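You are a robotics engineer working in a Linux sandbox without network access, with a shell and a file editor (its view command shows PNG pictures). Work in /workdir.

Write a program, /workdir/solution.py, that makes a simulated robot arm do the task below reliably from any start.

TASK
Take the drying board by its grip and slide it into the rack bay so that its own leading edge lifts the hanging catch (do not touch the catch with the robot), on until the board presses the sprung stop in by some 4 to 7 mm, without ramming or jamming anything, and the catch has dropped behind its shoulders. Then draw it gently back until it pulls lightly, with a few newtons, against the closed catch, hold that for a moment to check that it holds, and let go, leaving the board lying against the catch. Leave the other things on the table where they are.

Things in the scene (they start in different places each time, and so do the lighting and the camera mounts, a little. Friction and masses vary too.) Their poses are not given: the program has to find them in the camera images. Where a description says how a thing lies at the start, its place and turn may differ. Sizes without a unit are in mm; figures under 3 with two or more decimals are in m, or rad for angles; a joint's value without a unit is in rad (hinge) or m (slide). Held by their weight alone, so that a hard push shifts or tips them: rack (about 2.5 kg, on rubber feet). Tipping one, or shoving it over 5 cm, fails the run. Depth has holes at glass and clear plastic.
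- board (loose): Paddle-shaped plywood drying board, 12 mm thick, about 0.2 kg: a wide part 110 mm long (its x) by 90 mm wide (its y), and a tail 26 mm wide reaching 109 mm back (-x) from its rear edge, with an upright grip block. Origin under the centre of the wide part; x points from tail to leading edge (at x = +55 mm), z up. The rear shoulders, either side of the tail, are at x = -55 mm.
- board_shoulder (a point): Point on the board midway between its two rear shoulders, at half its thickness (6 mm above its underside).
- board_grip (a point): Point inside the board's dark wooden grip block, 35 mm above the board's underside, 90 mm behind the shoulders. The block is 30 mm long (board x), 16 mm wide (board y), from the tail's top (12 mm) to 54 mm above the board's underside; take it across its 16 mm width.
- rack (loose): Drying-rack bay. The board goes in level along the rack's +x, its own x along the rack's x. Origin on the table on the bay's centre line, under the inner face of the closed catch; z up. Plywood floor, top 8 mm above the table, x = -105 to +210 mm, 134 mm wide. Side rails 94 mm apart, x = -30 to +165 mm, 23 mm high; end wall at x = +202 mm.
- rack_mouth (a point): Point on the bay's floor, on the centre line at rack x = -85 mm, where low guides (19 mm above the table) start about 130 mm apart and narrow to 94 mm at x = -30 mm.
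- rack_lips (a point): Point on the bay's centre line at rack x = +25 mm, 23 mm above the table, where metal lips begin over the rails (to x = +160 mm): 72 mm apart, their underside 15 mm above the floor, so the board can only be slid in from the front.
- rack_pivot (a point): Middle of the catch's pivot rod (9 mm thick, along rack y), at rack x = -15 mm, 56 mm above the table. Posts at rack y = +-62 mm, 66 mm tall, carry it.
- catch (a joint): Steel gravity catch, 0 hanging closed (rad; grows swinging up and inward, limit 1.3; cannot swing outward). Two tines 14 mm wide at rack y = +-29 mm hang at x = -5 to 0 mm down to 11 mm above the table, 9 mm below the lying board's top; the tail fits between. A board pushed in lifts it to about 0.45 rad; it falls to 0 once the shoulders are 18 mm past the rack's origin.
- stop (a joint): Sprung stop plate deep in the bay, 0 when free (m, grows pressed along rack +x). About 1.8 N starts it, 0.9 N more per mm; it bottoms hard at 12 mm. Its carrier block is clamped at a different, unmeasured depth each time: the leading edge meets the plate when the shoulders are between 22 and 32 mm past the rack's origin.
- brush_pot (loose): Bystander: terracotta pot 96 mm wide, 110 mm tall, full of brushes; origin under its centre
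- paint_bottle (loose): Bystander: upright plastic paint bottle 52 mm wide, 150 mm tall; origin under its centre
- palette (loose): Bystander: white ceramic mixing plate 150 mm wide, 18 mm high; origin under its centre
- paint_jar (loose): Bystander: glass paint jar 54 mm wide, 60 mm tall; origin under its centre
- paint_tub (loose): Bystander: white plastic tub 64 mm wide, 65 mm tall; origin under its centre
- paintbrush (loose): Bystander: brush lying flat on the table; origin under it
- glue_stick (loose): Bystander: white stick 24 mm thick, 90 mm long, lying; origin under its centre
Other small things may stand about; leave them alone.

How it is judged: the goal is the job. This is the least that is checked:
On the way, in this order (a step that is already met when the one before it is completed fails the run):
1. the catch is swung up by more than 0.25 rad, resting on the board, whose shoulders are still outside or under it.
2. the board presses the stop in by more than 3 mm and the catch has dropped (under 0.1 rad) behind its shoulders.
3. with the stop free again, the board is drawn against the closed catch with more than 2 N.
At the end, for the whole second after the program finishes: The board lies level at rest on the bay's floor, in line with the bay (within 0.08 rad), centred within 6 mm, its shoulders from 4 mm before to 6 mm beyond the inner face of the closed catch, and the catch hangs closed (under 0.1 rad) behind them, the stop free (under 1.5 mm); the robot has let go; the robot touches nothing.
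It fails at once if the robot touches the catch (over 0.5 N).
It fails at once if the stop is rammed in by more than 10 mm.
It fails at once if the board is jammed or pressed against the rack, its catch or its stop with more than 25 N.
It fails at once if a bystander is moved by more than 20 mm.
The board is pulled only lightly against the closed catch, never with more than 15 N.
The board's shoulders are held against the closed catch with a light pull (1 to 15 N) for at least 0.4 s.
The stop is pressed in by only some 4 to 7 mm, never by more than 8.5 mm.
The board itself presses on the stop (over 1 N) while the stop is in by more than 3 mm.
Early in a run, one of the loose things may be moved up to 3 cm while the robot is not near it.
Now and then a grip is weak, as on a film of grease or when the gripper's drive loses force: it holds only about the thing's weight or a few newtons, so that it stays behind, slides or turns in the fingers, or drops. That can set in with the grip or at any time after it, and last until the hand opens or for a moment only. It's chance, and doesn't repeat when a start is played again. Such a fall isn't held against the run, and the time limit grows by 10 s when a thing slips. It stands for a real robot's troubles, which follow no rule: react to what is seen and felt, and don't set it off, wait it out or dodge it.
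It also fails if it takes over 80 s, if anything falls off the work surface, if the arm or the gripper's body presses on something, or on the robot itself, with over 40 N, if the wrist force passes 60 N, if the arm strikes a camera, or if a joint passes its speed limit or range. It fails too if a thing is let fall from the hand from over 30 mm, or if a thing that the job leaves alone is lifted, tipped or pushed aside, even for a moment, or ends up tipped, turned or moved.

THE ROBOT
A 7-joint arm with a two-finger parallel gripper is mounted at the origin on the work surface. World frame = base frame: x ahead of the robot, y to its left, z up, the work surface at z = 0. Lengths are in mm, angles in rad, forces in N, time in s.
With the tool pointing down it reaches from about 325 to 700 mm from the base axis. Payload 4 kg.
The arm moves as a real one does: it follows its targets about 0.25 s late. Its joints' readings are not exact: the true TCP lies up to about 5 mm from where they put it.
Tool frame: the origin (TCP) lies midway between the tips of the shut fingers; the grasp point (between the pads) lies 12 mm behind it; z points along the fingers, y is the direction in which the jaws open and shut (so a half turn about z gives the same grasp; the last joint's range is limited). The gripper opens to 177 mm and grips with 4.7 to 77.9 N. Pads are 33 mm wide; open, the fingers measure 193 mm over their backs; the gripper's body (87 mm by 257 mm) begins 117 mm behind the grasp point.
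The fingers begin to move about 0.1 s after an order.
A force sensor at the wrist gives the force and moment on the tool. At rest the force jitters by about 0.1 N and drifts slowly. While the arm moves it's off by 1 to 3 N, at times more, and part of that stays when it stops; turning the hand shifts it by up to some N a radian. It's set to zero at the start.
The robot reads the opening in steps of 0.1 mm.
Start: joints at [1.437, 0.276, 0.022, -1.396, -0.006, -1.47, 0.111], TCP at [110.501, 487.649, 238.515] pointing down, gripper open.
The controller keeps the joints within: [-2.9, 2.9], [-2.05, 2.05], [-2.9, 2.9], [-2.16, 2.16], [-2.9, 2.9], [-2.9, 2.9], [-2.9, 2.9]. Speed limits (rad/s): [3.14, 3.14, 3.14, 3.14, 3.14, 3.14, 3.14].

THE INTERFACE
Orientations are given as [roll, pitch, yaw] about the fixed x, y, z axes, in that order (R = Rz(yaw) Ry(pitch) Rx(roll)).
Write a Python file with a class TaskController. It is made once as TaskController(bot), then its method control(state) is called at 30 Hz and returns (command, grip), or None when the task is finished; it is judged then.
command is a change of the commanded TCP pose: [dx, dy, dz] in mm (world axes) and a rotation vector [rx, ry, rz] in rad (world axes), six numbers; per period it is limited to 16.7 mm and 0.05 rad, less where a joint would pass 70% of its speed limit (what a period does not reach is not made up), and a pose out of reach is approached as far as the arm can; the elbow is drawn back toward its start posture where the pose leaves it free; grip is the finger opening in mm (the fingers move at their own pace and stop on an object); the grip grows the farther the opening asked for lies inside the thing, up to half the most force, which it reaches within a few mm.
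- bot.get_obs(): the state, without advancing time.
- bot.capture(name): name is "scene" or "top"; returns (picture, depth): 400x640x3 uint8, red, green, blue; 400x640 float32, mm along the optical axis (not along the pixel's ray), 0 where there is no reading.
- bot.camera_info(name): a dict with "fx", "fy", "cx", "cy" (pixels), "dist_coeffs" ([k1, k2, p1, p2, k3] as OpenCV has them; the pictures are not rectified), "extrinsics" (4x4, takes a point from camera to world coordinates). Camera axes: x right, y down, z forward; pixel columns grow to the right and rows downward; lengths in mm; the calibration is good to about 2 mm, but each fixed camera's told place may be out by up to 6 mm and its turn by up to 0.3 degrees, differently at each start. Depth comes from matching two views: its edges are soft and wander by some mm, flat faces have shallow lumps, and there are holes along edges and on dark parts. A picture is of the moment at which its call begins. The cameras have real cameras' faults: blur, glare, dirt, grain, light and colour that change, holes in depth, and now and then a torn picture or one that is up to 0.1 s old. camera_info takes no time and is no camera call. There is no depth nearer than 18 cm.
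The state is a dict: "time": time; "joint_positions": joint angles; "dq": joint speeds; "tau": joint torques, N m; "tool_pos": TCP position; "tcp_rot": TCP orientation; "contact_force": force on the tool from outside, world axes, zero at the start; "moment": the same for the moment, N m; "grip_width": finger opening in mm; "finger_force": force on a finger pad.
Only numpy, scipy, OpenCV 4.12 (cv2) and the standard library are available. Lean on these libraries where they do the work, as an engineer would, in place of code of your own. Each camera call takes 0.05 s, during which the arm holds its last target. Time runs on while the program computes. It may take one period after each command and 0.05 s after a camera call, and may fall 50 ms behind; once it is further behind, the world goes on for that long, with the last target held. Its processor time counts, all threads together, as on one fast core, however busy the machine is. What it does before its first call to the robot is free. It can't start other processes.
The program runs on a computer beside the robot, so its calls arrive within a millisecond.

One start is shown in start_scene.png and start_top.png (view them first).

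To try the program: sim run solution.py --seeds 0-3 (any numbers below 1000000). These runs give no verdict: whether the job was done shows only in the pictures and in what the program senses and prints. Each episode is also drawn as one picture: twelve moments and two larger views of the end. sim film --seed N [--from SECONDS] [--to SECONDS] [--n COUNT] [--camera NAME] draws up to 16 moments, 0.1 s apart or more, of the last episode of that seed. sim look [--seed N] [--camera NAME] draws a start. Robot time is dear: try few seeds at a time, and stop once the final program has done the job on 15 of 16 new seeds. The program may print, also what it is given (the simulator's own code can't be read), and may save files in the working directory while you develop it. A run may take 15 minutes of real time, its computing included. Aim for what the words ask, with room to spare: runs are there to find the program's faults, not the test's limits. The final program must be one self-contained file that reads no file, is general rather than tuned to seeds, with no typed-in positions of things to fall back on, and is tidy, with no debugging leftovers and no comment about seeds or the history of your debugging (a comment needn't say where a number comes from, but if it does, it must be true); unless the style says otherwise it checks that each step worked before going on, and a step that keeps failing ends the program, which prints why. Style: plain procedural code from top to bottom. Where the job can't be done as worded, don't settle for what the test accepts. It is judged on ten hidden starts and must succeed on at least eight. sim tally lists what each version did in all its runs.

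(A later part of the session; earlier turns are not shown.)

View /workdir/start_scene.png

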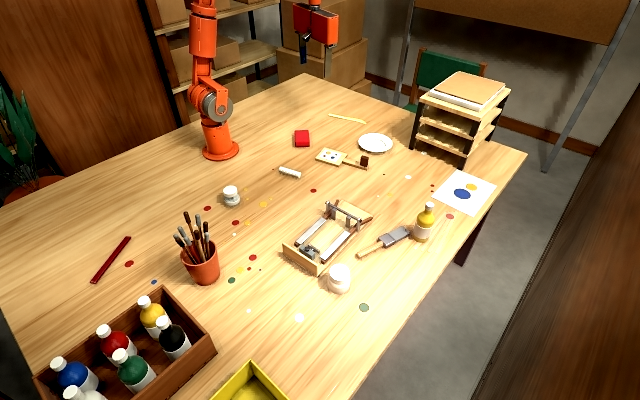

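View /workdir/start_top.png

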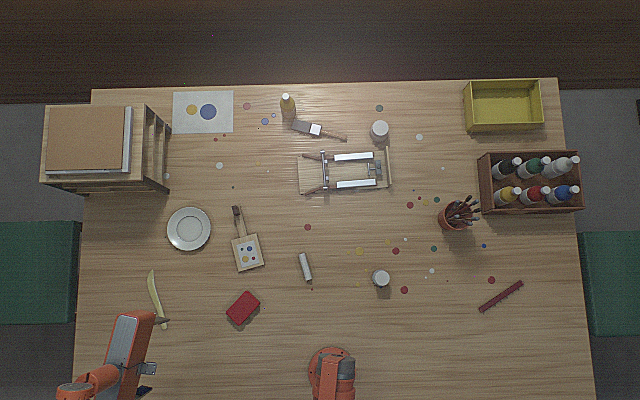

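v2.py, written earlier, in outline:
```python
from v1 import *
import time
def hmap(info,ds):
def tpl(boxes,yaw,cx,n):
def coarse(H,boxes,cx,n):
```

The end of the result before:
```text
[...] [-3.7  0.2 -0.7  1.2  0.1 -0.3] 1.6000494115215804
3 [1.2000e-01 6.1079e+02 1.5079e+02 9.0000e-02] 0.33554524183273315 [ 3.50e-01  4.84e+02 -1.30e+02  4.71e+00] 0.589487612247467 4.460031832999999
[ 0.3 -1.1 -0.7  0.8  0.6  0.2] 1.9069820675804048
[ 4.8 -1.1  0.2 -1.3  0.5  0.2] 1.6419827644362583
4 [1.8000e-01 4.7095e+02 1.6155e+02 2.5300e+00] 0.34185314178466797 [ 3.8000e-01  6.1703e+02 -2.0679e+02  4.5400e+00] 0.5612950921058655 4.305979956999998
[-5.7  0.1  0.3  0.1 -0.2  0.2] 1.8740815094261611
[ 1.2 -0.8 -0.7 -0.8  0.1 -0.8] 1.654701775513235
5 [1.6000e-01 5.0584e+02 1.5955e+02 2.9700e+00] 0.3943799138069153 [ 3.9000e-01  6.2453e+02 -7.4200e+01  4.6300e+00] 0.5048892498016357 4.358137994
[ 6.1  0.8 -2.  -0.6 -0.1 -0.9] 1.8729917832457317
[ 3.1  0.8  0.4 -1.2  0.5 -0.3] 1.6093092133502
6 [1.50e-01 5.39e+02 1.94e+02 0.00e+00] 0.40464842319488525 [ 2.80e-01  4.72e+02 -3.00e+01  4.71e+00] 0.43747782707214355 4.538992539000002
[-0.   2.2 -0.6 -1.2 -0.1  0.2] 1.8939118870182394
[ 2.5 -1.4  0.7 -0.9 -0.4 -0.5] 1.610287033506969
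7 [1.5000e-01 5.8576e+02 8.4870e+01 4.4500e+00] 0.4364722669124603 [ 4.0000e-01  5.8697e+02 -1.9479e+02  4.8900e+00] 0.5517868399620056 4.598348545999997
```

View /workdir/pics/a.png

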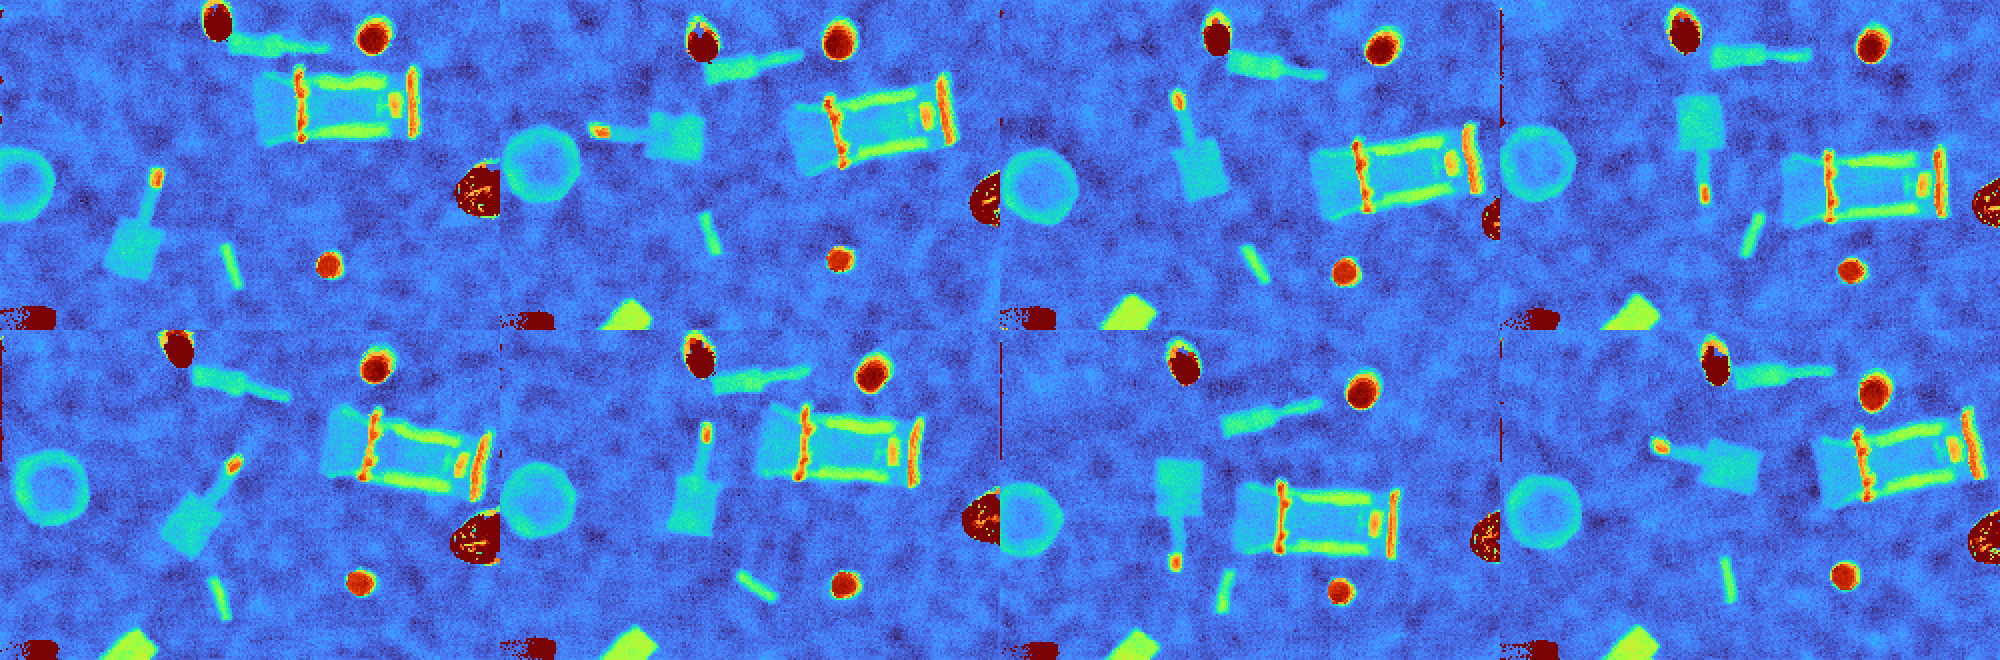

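```bash
cd /workdir; cat > v3.py <<'E'
from v2 import *
co=pickle.load(open('coarse.pkl','rb'))
A=[];B=[]
for s in range(8):
    d=load(s);b,r=co[s];row=[];row2=[]
    for n in('top','scene'):
        im=np.mean([c[0] for c in d[n]],0).astype('u1')[...,::-1]
        row.append(rect(im,d[n+'_info'],b,12,(-180,70),(-65,65)))
        row2.append(rect(im,d[n+'_info'],r,25,(-120,230),(-90,90),1.4))
    A.append(np.hstack(row));B.append(np.hstack(row2))
cv2.imwrite('pics/a.png',np.hstack([np.vstack(A[:4]),np.vstack(A[4:])]))
cv2.imwrite('pics/b.png',np.hstack([np.vstack(B[:4]),np.vstack(B[4:])]))
E
python3 v3.py
```

View /workdir/pics/a.png

View /workdir/pics/b.png

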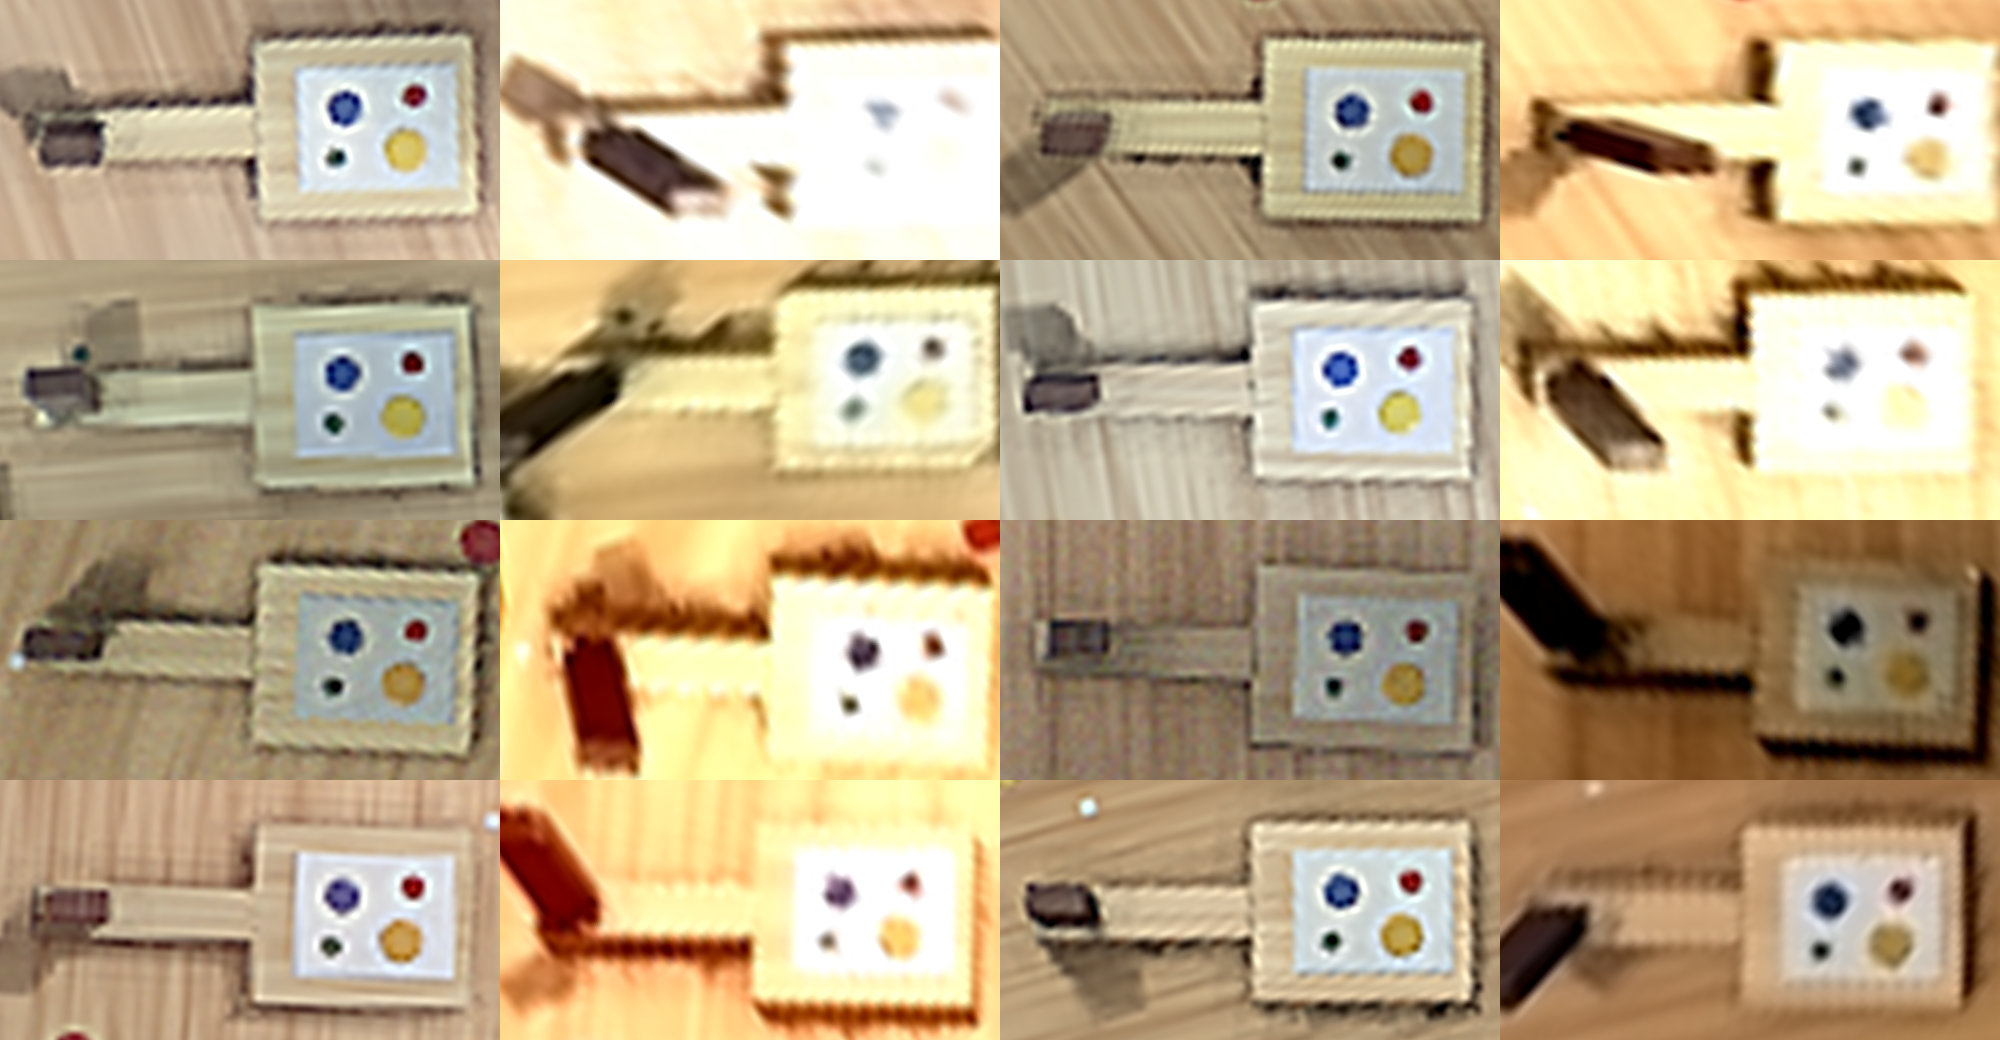

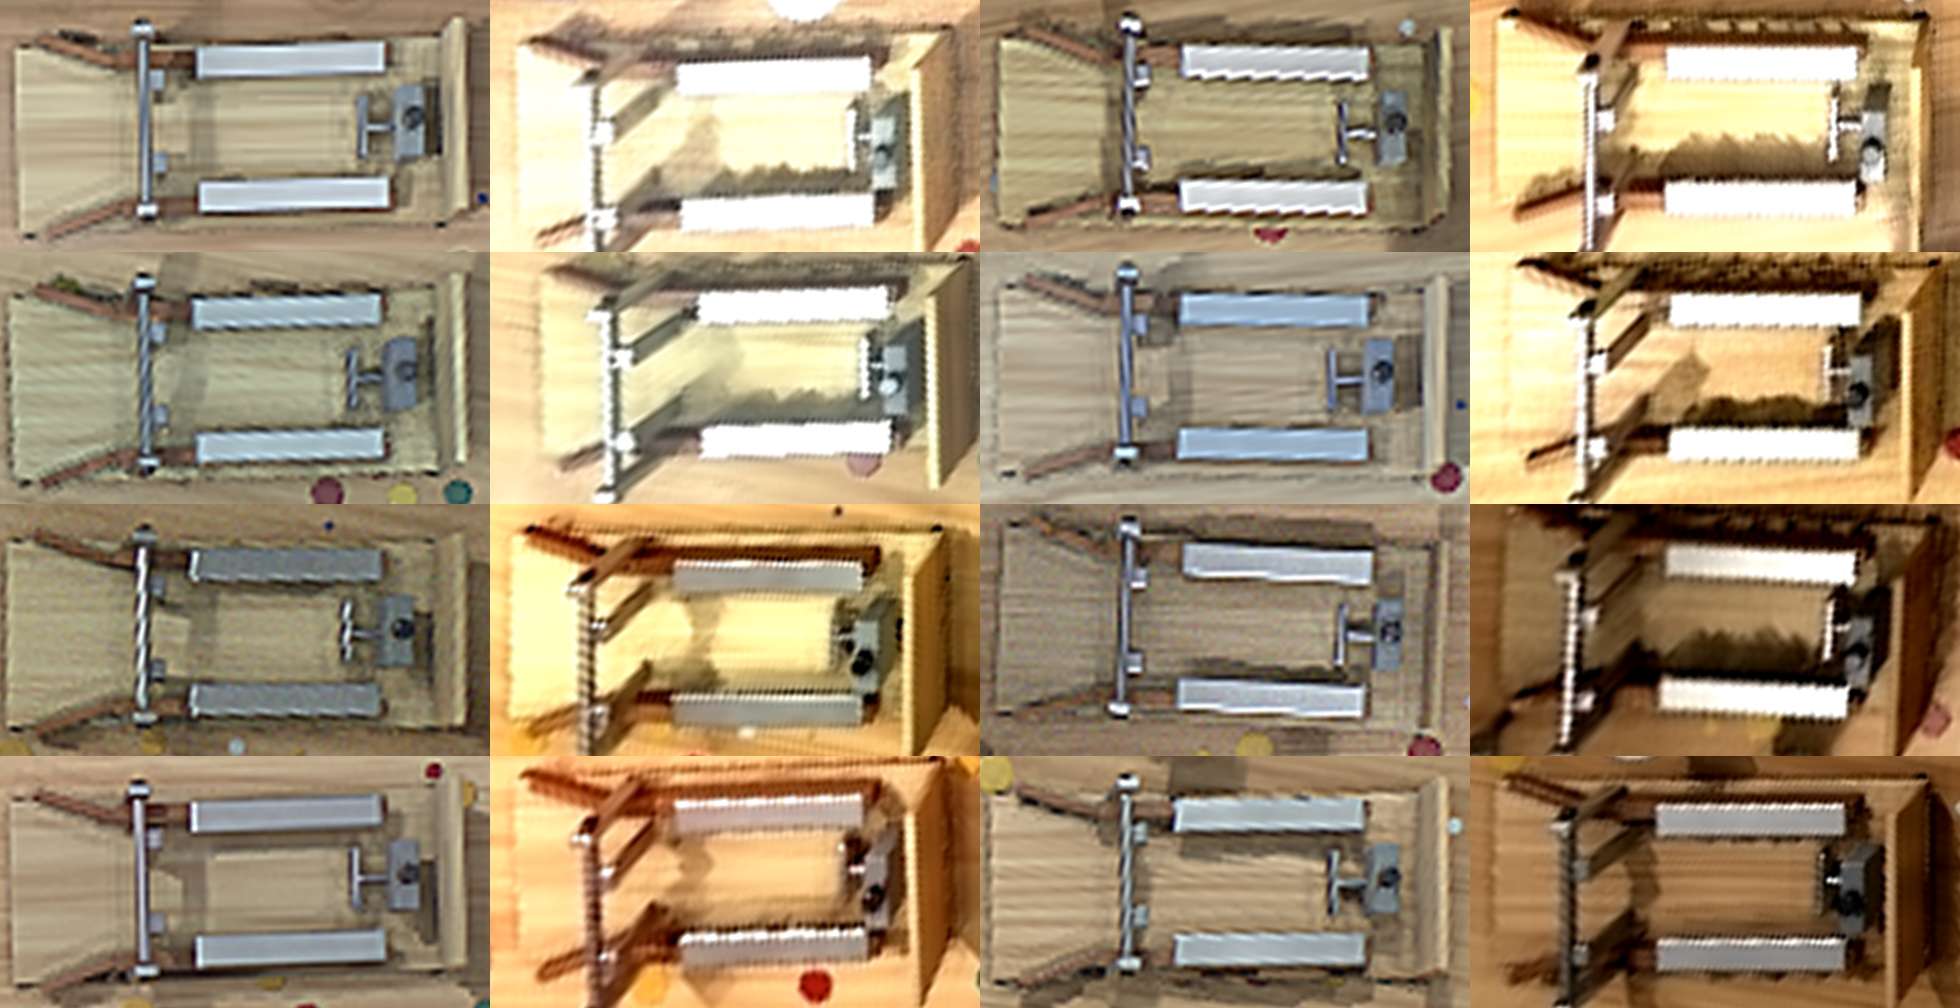

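```bash
cd /workdir; cat > perc.py <<'E'
import cv2
import numpy as np
from scipy.optimize import minimize
from scipy.spatial.transform import Rotation

cv2.setNumThreads(1)

# ---------------------------------------------------------------- models
# Height models: boxes (x0, x1, y0, y1, top) in the thing's own frame.
BOARD_BOXES = [(-55, 55, -45, 45, 12), (-164, -55, -13, 13, 12), (-160, -130, -8, 8, 54)]
RACK_BOXES = [(-105, 210, -67, 67, 8), (-30, 165, 47, 59, 23), (-30, 165, -59, -47, 23),
              (25, 160, 36, 59, 25), (25, 160, -59, -36, 25), (160, 180, -25, 25, 35),
              (-22, -6, -68, 68, 58), (198, 214, -67, 67, 55)]
MAP_CELL = 4.0
MAP_CORNER = np.array([120.0, -560.0])
MAP_SHAPE = (184, 280)


def rect_edges(x0, x1, y0, y1, z, colour):
    """Edge samples round a rectangle: rows of point, outward normal, colour weights."""
    rows = []
    for x in np.arange(x0 + 3, x1 - 2, 3.0):
        rows += [(x, y0, z, 0, -1, *colour), (x, y1, z, 0, 1, *colour)]
    for y in np.arange(y0 + 3, y1 - 2, 3.0):
        rows += [(x0, y, z, -1, 0, *colour), (x1, y, z, 1, 0, *colour)]
    return rows


def disc_edges(x, y, radius, z, colour):
    """Edge samples round a disc, in the form of rect_edges."""
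    angles = np.linspace(0, 2 * np.pi, int(2 * radius), endpoint=False)
    return [(x + radius * c, y + radius * s, z, c, s, *colour)
            for c, s in zip(np.cos(angles), np.sin(angles))]


# Edge models. The weights on log(red, green, blue) give a value that is higher inside the edge.
PALE_ON_WOOD = (-0.6, 0, 1.2)
BOARD_EDGES = np.array(rect_edges(-33, 47, -31, 31, 12.5, PALE_ON_WOOD)
                       + disc_edges(-10, 12, 8, 12.5, (-0.5, 0, 0))
                       + disc_edges(25, 18, 5.5, 12.5, (0, -0.5, 0))
                       + disc_edges(-14, -12, 4.5, 12.5, (-0.5, 0, 0))
                       + disc_edges(20, -10, 10.5, 12.5, (0, 0, -0.5)))
RACK_EDGES = np.array(rect_edges(25, 160, 36, 59, 25, PALE_ON_WOOD)
                      + rect_edges(25, 160, -59, -36, 25, PALE_ON_WOOD))


def wrap(angle):
    return (angle + np.pi) % (2 * np.pi) - np.pi


def turn(xy, yaw):
    """Turn plane vectors by yaw."""
    xy = np.asarray(xy, float)
    c, s = np.cos(yaw), np.sin(yaw)
    return np.stack([c * xy[..., 0] - s * xy[..., 1], s * xy[..., 0] + c * xy[..., 1]], -1)


def to_world(pose, xy):
    return pose[:2] + turn(xy, pose[2])


def to_local(pose, xy):
    return turn(np.asarray(xy) - pose[:2], -pose[2])


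def look(bot, name="top", frames=3):
    """Median of a few frames, which drops torn ones: log picture, depth and calibration."""
    shots = [bot.capture(name) for _ in range(frames)]
    picture = np.median([s[0] for s in shots], axis=0).astype(np.float32)
    depths = np.array([s[1] for s in shots])
    depth = depths.sum(0) / np.maximum((depths > 0).sum(0), 1)
    return {"log": np.log(cv2.GaussianBlur(picture, (0, 0), 0.6) + 15), "depth": depth,
            **bot.camera_info(name)}


def project(view, points):
    """Pixel columns and rows of world points."""
    pose = view["extrinsics"]
    cam = (points - pose[:3, 3]) @ pose[:3, :3]
    x, y = cam[..., 0] / cam[..., 2], cam[..., 1] / cam[..., 2]
    r2 = x * x + y * y
    scale = 1 + r2 * (view["dist_coeffs"][0] + r2 * view["dist_coeffs"][1])
    return ((view["fx"] * x * scale + view["cx"]).astype(np.float32),
            (view["fy"] * y * scale + view["cy"]).astype(np.float32))


def height_map(view):
    """Heights over the table on a grid, with the depth's bias at the table taken out."""
    rows, cols = np.nonzero(view["depth"])
    matrix = np.array([[view["fx"], 0, view["cx"]], [0, view["fy"], view["cy"]], [0, 0, 1]])
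    rays = cv2.undistortPoints(np.c_[cols, rows].astype(np.float32)[:, None], matrix,
                               np.asarray(view["dist_coeffs"]))[:, 0]
    eye = view["extrinsics"][:3, 3]
    points = np.c_[rays, np.ones(len(rays))] * view["depth"][rows, cols, None]
    points = points @ view["extrinsics"][:3, :3].T + eye
    cells = (points[:, :2] - MAP_CORNER) / MAP_CELL
    points = points[np.all((cells > 0) & (cells < MAP_SHAPE), axis=1)]
    plane = np.c_[points[:, :2], np.ones(len(points))]
    table = np.median(points[:, 2])
    for band in (15, 7, 4):
        flat = np.abs(points[:, 2] - table) < band
        table = plane @ np.linalg.lstsq(plane[flat], points[flat, 2], rcond=None)[0]
    points = eye + (points - eye) * (eye[2] / (eye[2] - table))[:, None]
    heights = np.full(MAP_SHAPE, -np.inf, np.float32)
    np.maximum.at(heights, map_cells(points[:, :2]), points[:, 2])
    filled = np.maximum(cv2.dilate(heights, np.ones((3, 3))), 0)
    return np.where(np.isfinite(heights), heights, filled)


def map_cells(xy):
    cells = np.clip(np.round((xy - MAP_CORNER) / MAP_CELL), 0, np.array(MAP_SHAPE) - 1).astype(int)
    return cells[..., 0], cells[..., 1]


def covered(boxes, xy, margin=0.0):
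    """Model height at points of the model's frame, its boxes grown by the margin."""
    top = np.zeros(xy.shape[:-1], np.float32)
    for x0, x1, y0, y1, z in boxes:
        top[(xy[..., 0] > x0 - margin) & (xy[..., 0] < x1 + margin)
            & (xy[..., 1] > y0 - margin) & (xy[..., 1] < y1 + margin)] = z
    return top


def shape_candidates(heights, boxes, count=4):
    """The few distinct poses at which a height model fits the map best."""
    def shrink(image):
        return cv2.resize(np.clip(image, -3, 30), None, fx=0.5, fy=0.5, interpolation=cv2.INTER_AREA)

    x0, x1 = min(b[0] for b in boxes), max(b[1] for b in boxes)
    middle = np.array([(x0 + x1) / 2, 0])
    half = 2 * int(((x1 - x0) / 2 + 40) / MAP_CELL / 2)
    axis = np.arange(-half, half) * MAP_CELL
    grid = np.stack(np.meshgrid(axis, axis, indexing="ij"), -1)
    small = shrink(np.pad(heights, half))
    found = []
    for yaw in np.radians(np.arange(-180, 180, 6)):
        local = turn(grid, -yaw) + middle
        model = shrink(cv2.GaussianBlur(covered(boxes, local), (0, 0), 1))
        mask = (covered(boxes, local[::2, ::2], 16) > 0).astype(np.float32)
        misfit, _, (j, i), _ = cv2.minMaxLoc(cv2.matchTemplate(small, model, cv2.TM_SQDIFF, mask=mask))
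        xy = MAP_CORNER + 2 * MAP_CELL * np.array([i, j]) - turn(middle, yaw)
        found.append((misfit / np.sum(model ** 2), *xy, yaw))
    poses = []
    for _, x, y, yaw in sorted(found):
        if all(np.hypot(x - p[0], y - p[1]) > 30 or abs(wrap(yaw - p[2])) > 0.2 for p in poses):
            poses.append(np.array([x, y, yaw]))
    return poses[:count]


def edge_scores(view, edges, poses, z):
    """For each pose, the mean contrast (-1 to 1) across the model's edges."""
    sides = []
    for step in (-2.0, 2.0):
        xy = poses[:, None, :2] + turn(edges[:, :2] + step * edges[:, 3:5], poses[:, 2:3])
        points = np.dstack([xy, np.broadcast_to(edges[:, 2] + z, xy.shape[:2])])
        sides.append(cv2.remap(view["log"], *project(view, points), cv2.INTER_CUBIC))
    return np.tanh(np.sum((sides[0] - sides[1]) * edges[:, 5:], axis=2) / 0.3).mean(axis=1)


def fit_edges(view, edges, guess, z=0.0, reach=(12, 12, 0.1)):
    """Best pose within reach (along, across, turn) of the guess, and its score."""
    middle = edges[:, :2].mean(axis=0)

    def poses(offsets):
        yaw = guess[2] + offsets[:, 2] / 60
        return np.c_[to_world(guess, middle + offsets[:, :2]) - turn(middle, yaw), yaw]

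    axes = [np.arange(-r, r + 0.1, 3.0) for r in (reach[0], reach[1], 60 * reach[2])]
    grid = np.stack(np.meshgrid(*axes), -1).reshape(-1, 3)
    start = grid[np.argmax(edge_scores(view, edges[::2], poses(grid), z))]
    best = minimize(lambda o: -edge_scores(view, edges, poses(o[None]), z)[0], start, method="Nelder-Mead",
                    options={"initial_simplex": start + 1.5 * np.eye(4, 3), "xatol": 0.05, "fatol": 1e-3})
    return poses(best.x[None])[0], -best.fun
E
cat > t1.py <<'E'
from perc import *
from v2 import load,rect
import time,pickle
class Bot:
    def __init__(s,d,i=0):s.d=d;s.i=i
    def capture(s,n):s.i+=1;return s.d[n][s.i%len(s.d[n])]
    def camera_info(s,n):return s.d[n+'_info']
if __name__=='__main__':
  np.set_printoptions(precision=3,suppress=True)
  A=[];B=[]
  for s in range(8):
    d=load(s);t=time.process_time();v=look(Bot(d));H=height_map(v);vs=look(Bot(d),'scene');t1=time.process_time()
    res=[]
    for bx,ed in((BOARD_BOXES,BOARD_EDGES),(RACK_BOXES,RACK_EDGES)):
        c=shape_candidates(H,bx);f=[fit_edges(v,ed,p) for p in c];res.append(f[0][0])
        g=fit_edges(vs,ed,f[0][0],reach=(21,21,.05))
        print(s,f[0][0],f[0][0]-c[0],np.array([x[1] for x in f]),'scene',g[0]-f[0][0],round(g[1],2))
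    print('  t',t1-t,time.process_time()-t1)
    im=np.mean([c[0] for c in d['top']],0).astype('f4')[...,::-1]
    A.append(rect(im,d['top_info'],res[0],12.5,(-180,70),(-65,65),5));B.append(rect(im,d['top_info'],res[1],25,(-30,220),(-80,80),5))
  A=np.mean(A,0).clip(0,255).astype('u1');B=np.mean(B,0).clip(0,255).astype('u1')
  for x,y in list(BOARD_EDGES[:,:2])+[r[:2] for r in rect_edges(-55,55,-45,45,0,())+rect_edges(-164,-55,-13,13,0,())]:cv2.circle(A,(int((x+180)*5),int((65-y)*5)),2,(0,0,255),-1)
  for x,y in RACK_EDGES[:,:2]:cv2.circle(B,(int((x+30)*5),int((80-y)*5)),2,(0,0,255),-1)
  cv2.imwrite('pics/a.png',np.vstack([A,B]))
E
OMP_NUM_THREADS=1 python3 t1.py
```

View /workdir/pics/a.png

```text
0 [362.545 281.061   2.816] [-1.623  0.219 -0.011] [0.727 0.505 0.212 0.505] scene [  2.734 -15.234  -0.041] 0.24
0 [641.06  -66.228  -1.542] [ 6.757  7.571 -0.076] [0.922 0.923 0.923 0.922] scene [-12.537   4.948   0.002] 0.65
  t 0.23007878700000006 2.2859565899999996
1 [580.125 198.978  -1.646] [ 1.822 -2.82   0.029] [0.749 0.21  0.515 0.515] scene [  5.84  -11.114   0.   ] 0.37
1 [ 591.879 -136.162   -1.372] [-4.79  10.529 -0.011] [0.911 0.911 0.911 0.726] scene [  5.86  -11.013   0.004] 0.79
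  t 0.17720639599999988 2.248140491
2 [517.525 147.236  -2.84 ] [ 1.357  4.077 -0.012] [0.691 0.178 0.485 0.485] scene [-11.252   5.916  -0.024] 0.34
2 [ 499.778 -185.859   -1.396] [-0.89   8.832 -0.034] [0.841 0.841 0.841 0.841] scene [-6.532  4.06  -0.006] 0.68
  t 0.278569643 2.749782768
3 [611.352 146.849   0.06 ] [-2.849 -2.847 -0.045] [0.77  0.573 0.233 0.769] scene [-16.375 -15.878  -0.04 ] 0.18
3 [ 481.056 -123.145   -1.53 ] [-6.944  6.355  0.04 ] [0.889 0.889 0.889 0.71 ] scene [18.663  4.657 -0.002] 0.32
  t 0.16698046199999972 2.4490882959999993
4 [467.294 165.159   2.521] [-0.614 -2.876  0.007] [0.744 0.179 0.177 0.241] scene [24.956 -4.121  0.247] 0.27
4 [ 617.345 -203.862   -1.762] [-1.986  6.829  0.018] [0.97  0.971 0.785 0.97 ] scene [-1.34   2.539  0.008] 0.75
  t 0.2820314690000014 2.4534157569999984
5 [506.492 159.903   2.969] [-0.199 -3.428  0.037] [0.676 0.198 0.077 0.163] scene [27.088  1.756  0.25 ] 0.18
5 [626.945 -70.652  -1.67 ] [-2.751  3.147  0.006] [0.911 0.91  0.718 0.911] scene [-0.068 -1.446  0.004] 0.9
  t 0.2074575319999994 2.3469883120000006
6 [540.252 188.77   -0.046] [-2.248 -3.23  -0.046] [0.714 0.714 0.204 0.175] scene [0.558 4.023 0.003] 0.55
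6 [476.5   -27.384  -1.62 ] [ 4.5    6.116 -0.049] [0.96  0.96  0.959 0.96 ] scene [ 0.388  4.872 -0.005] 0.96
  t 0.16320869799999826 2.337069513000003
7 [584.455  85.45   -1.832] [ 1.297 -6.717  0.053] [0.757 0.248 0.087 0.292] scene [-3.324  6.154 -0.01 ] 0.5
7 [ 585.565 -188.516   -1.388] [-3.103  6.175 -0.026] [0.938 0.937 0.938 0.938] scene [-3.687  5.322 -0.01 ] 0.97
  t 0.18522073299999775 2.7068795660000013
```

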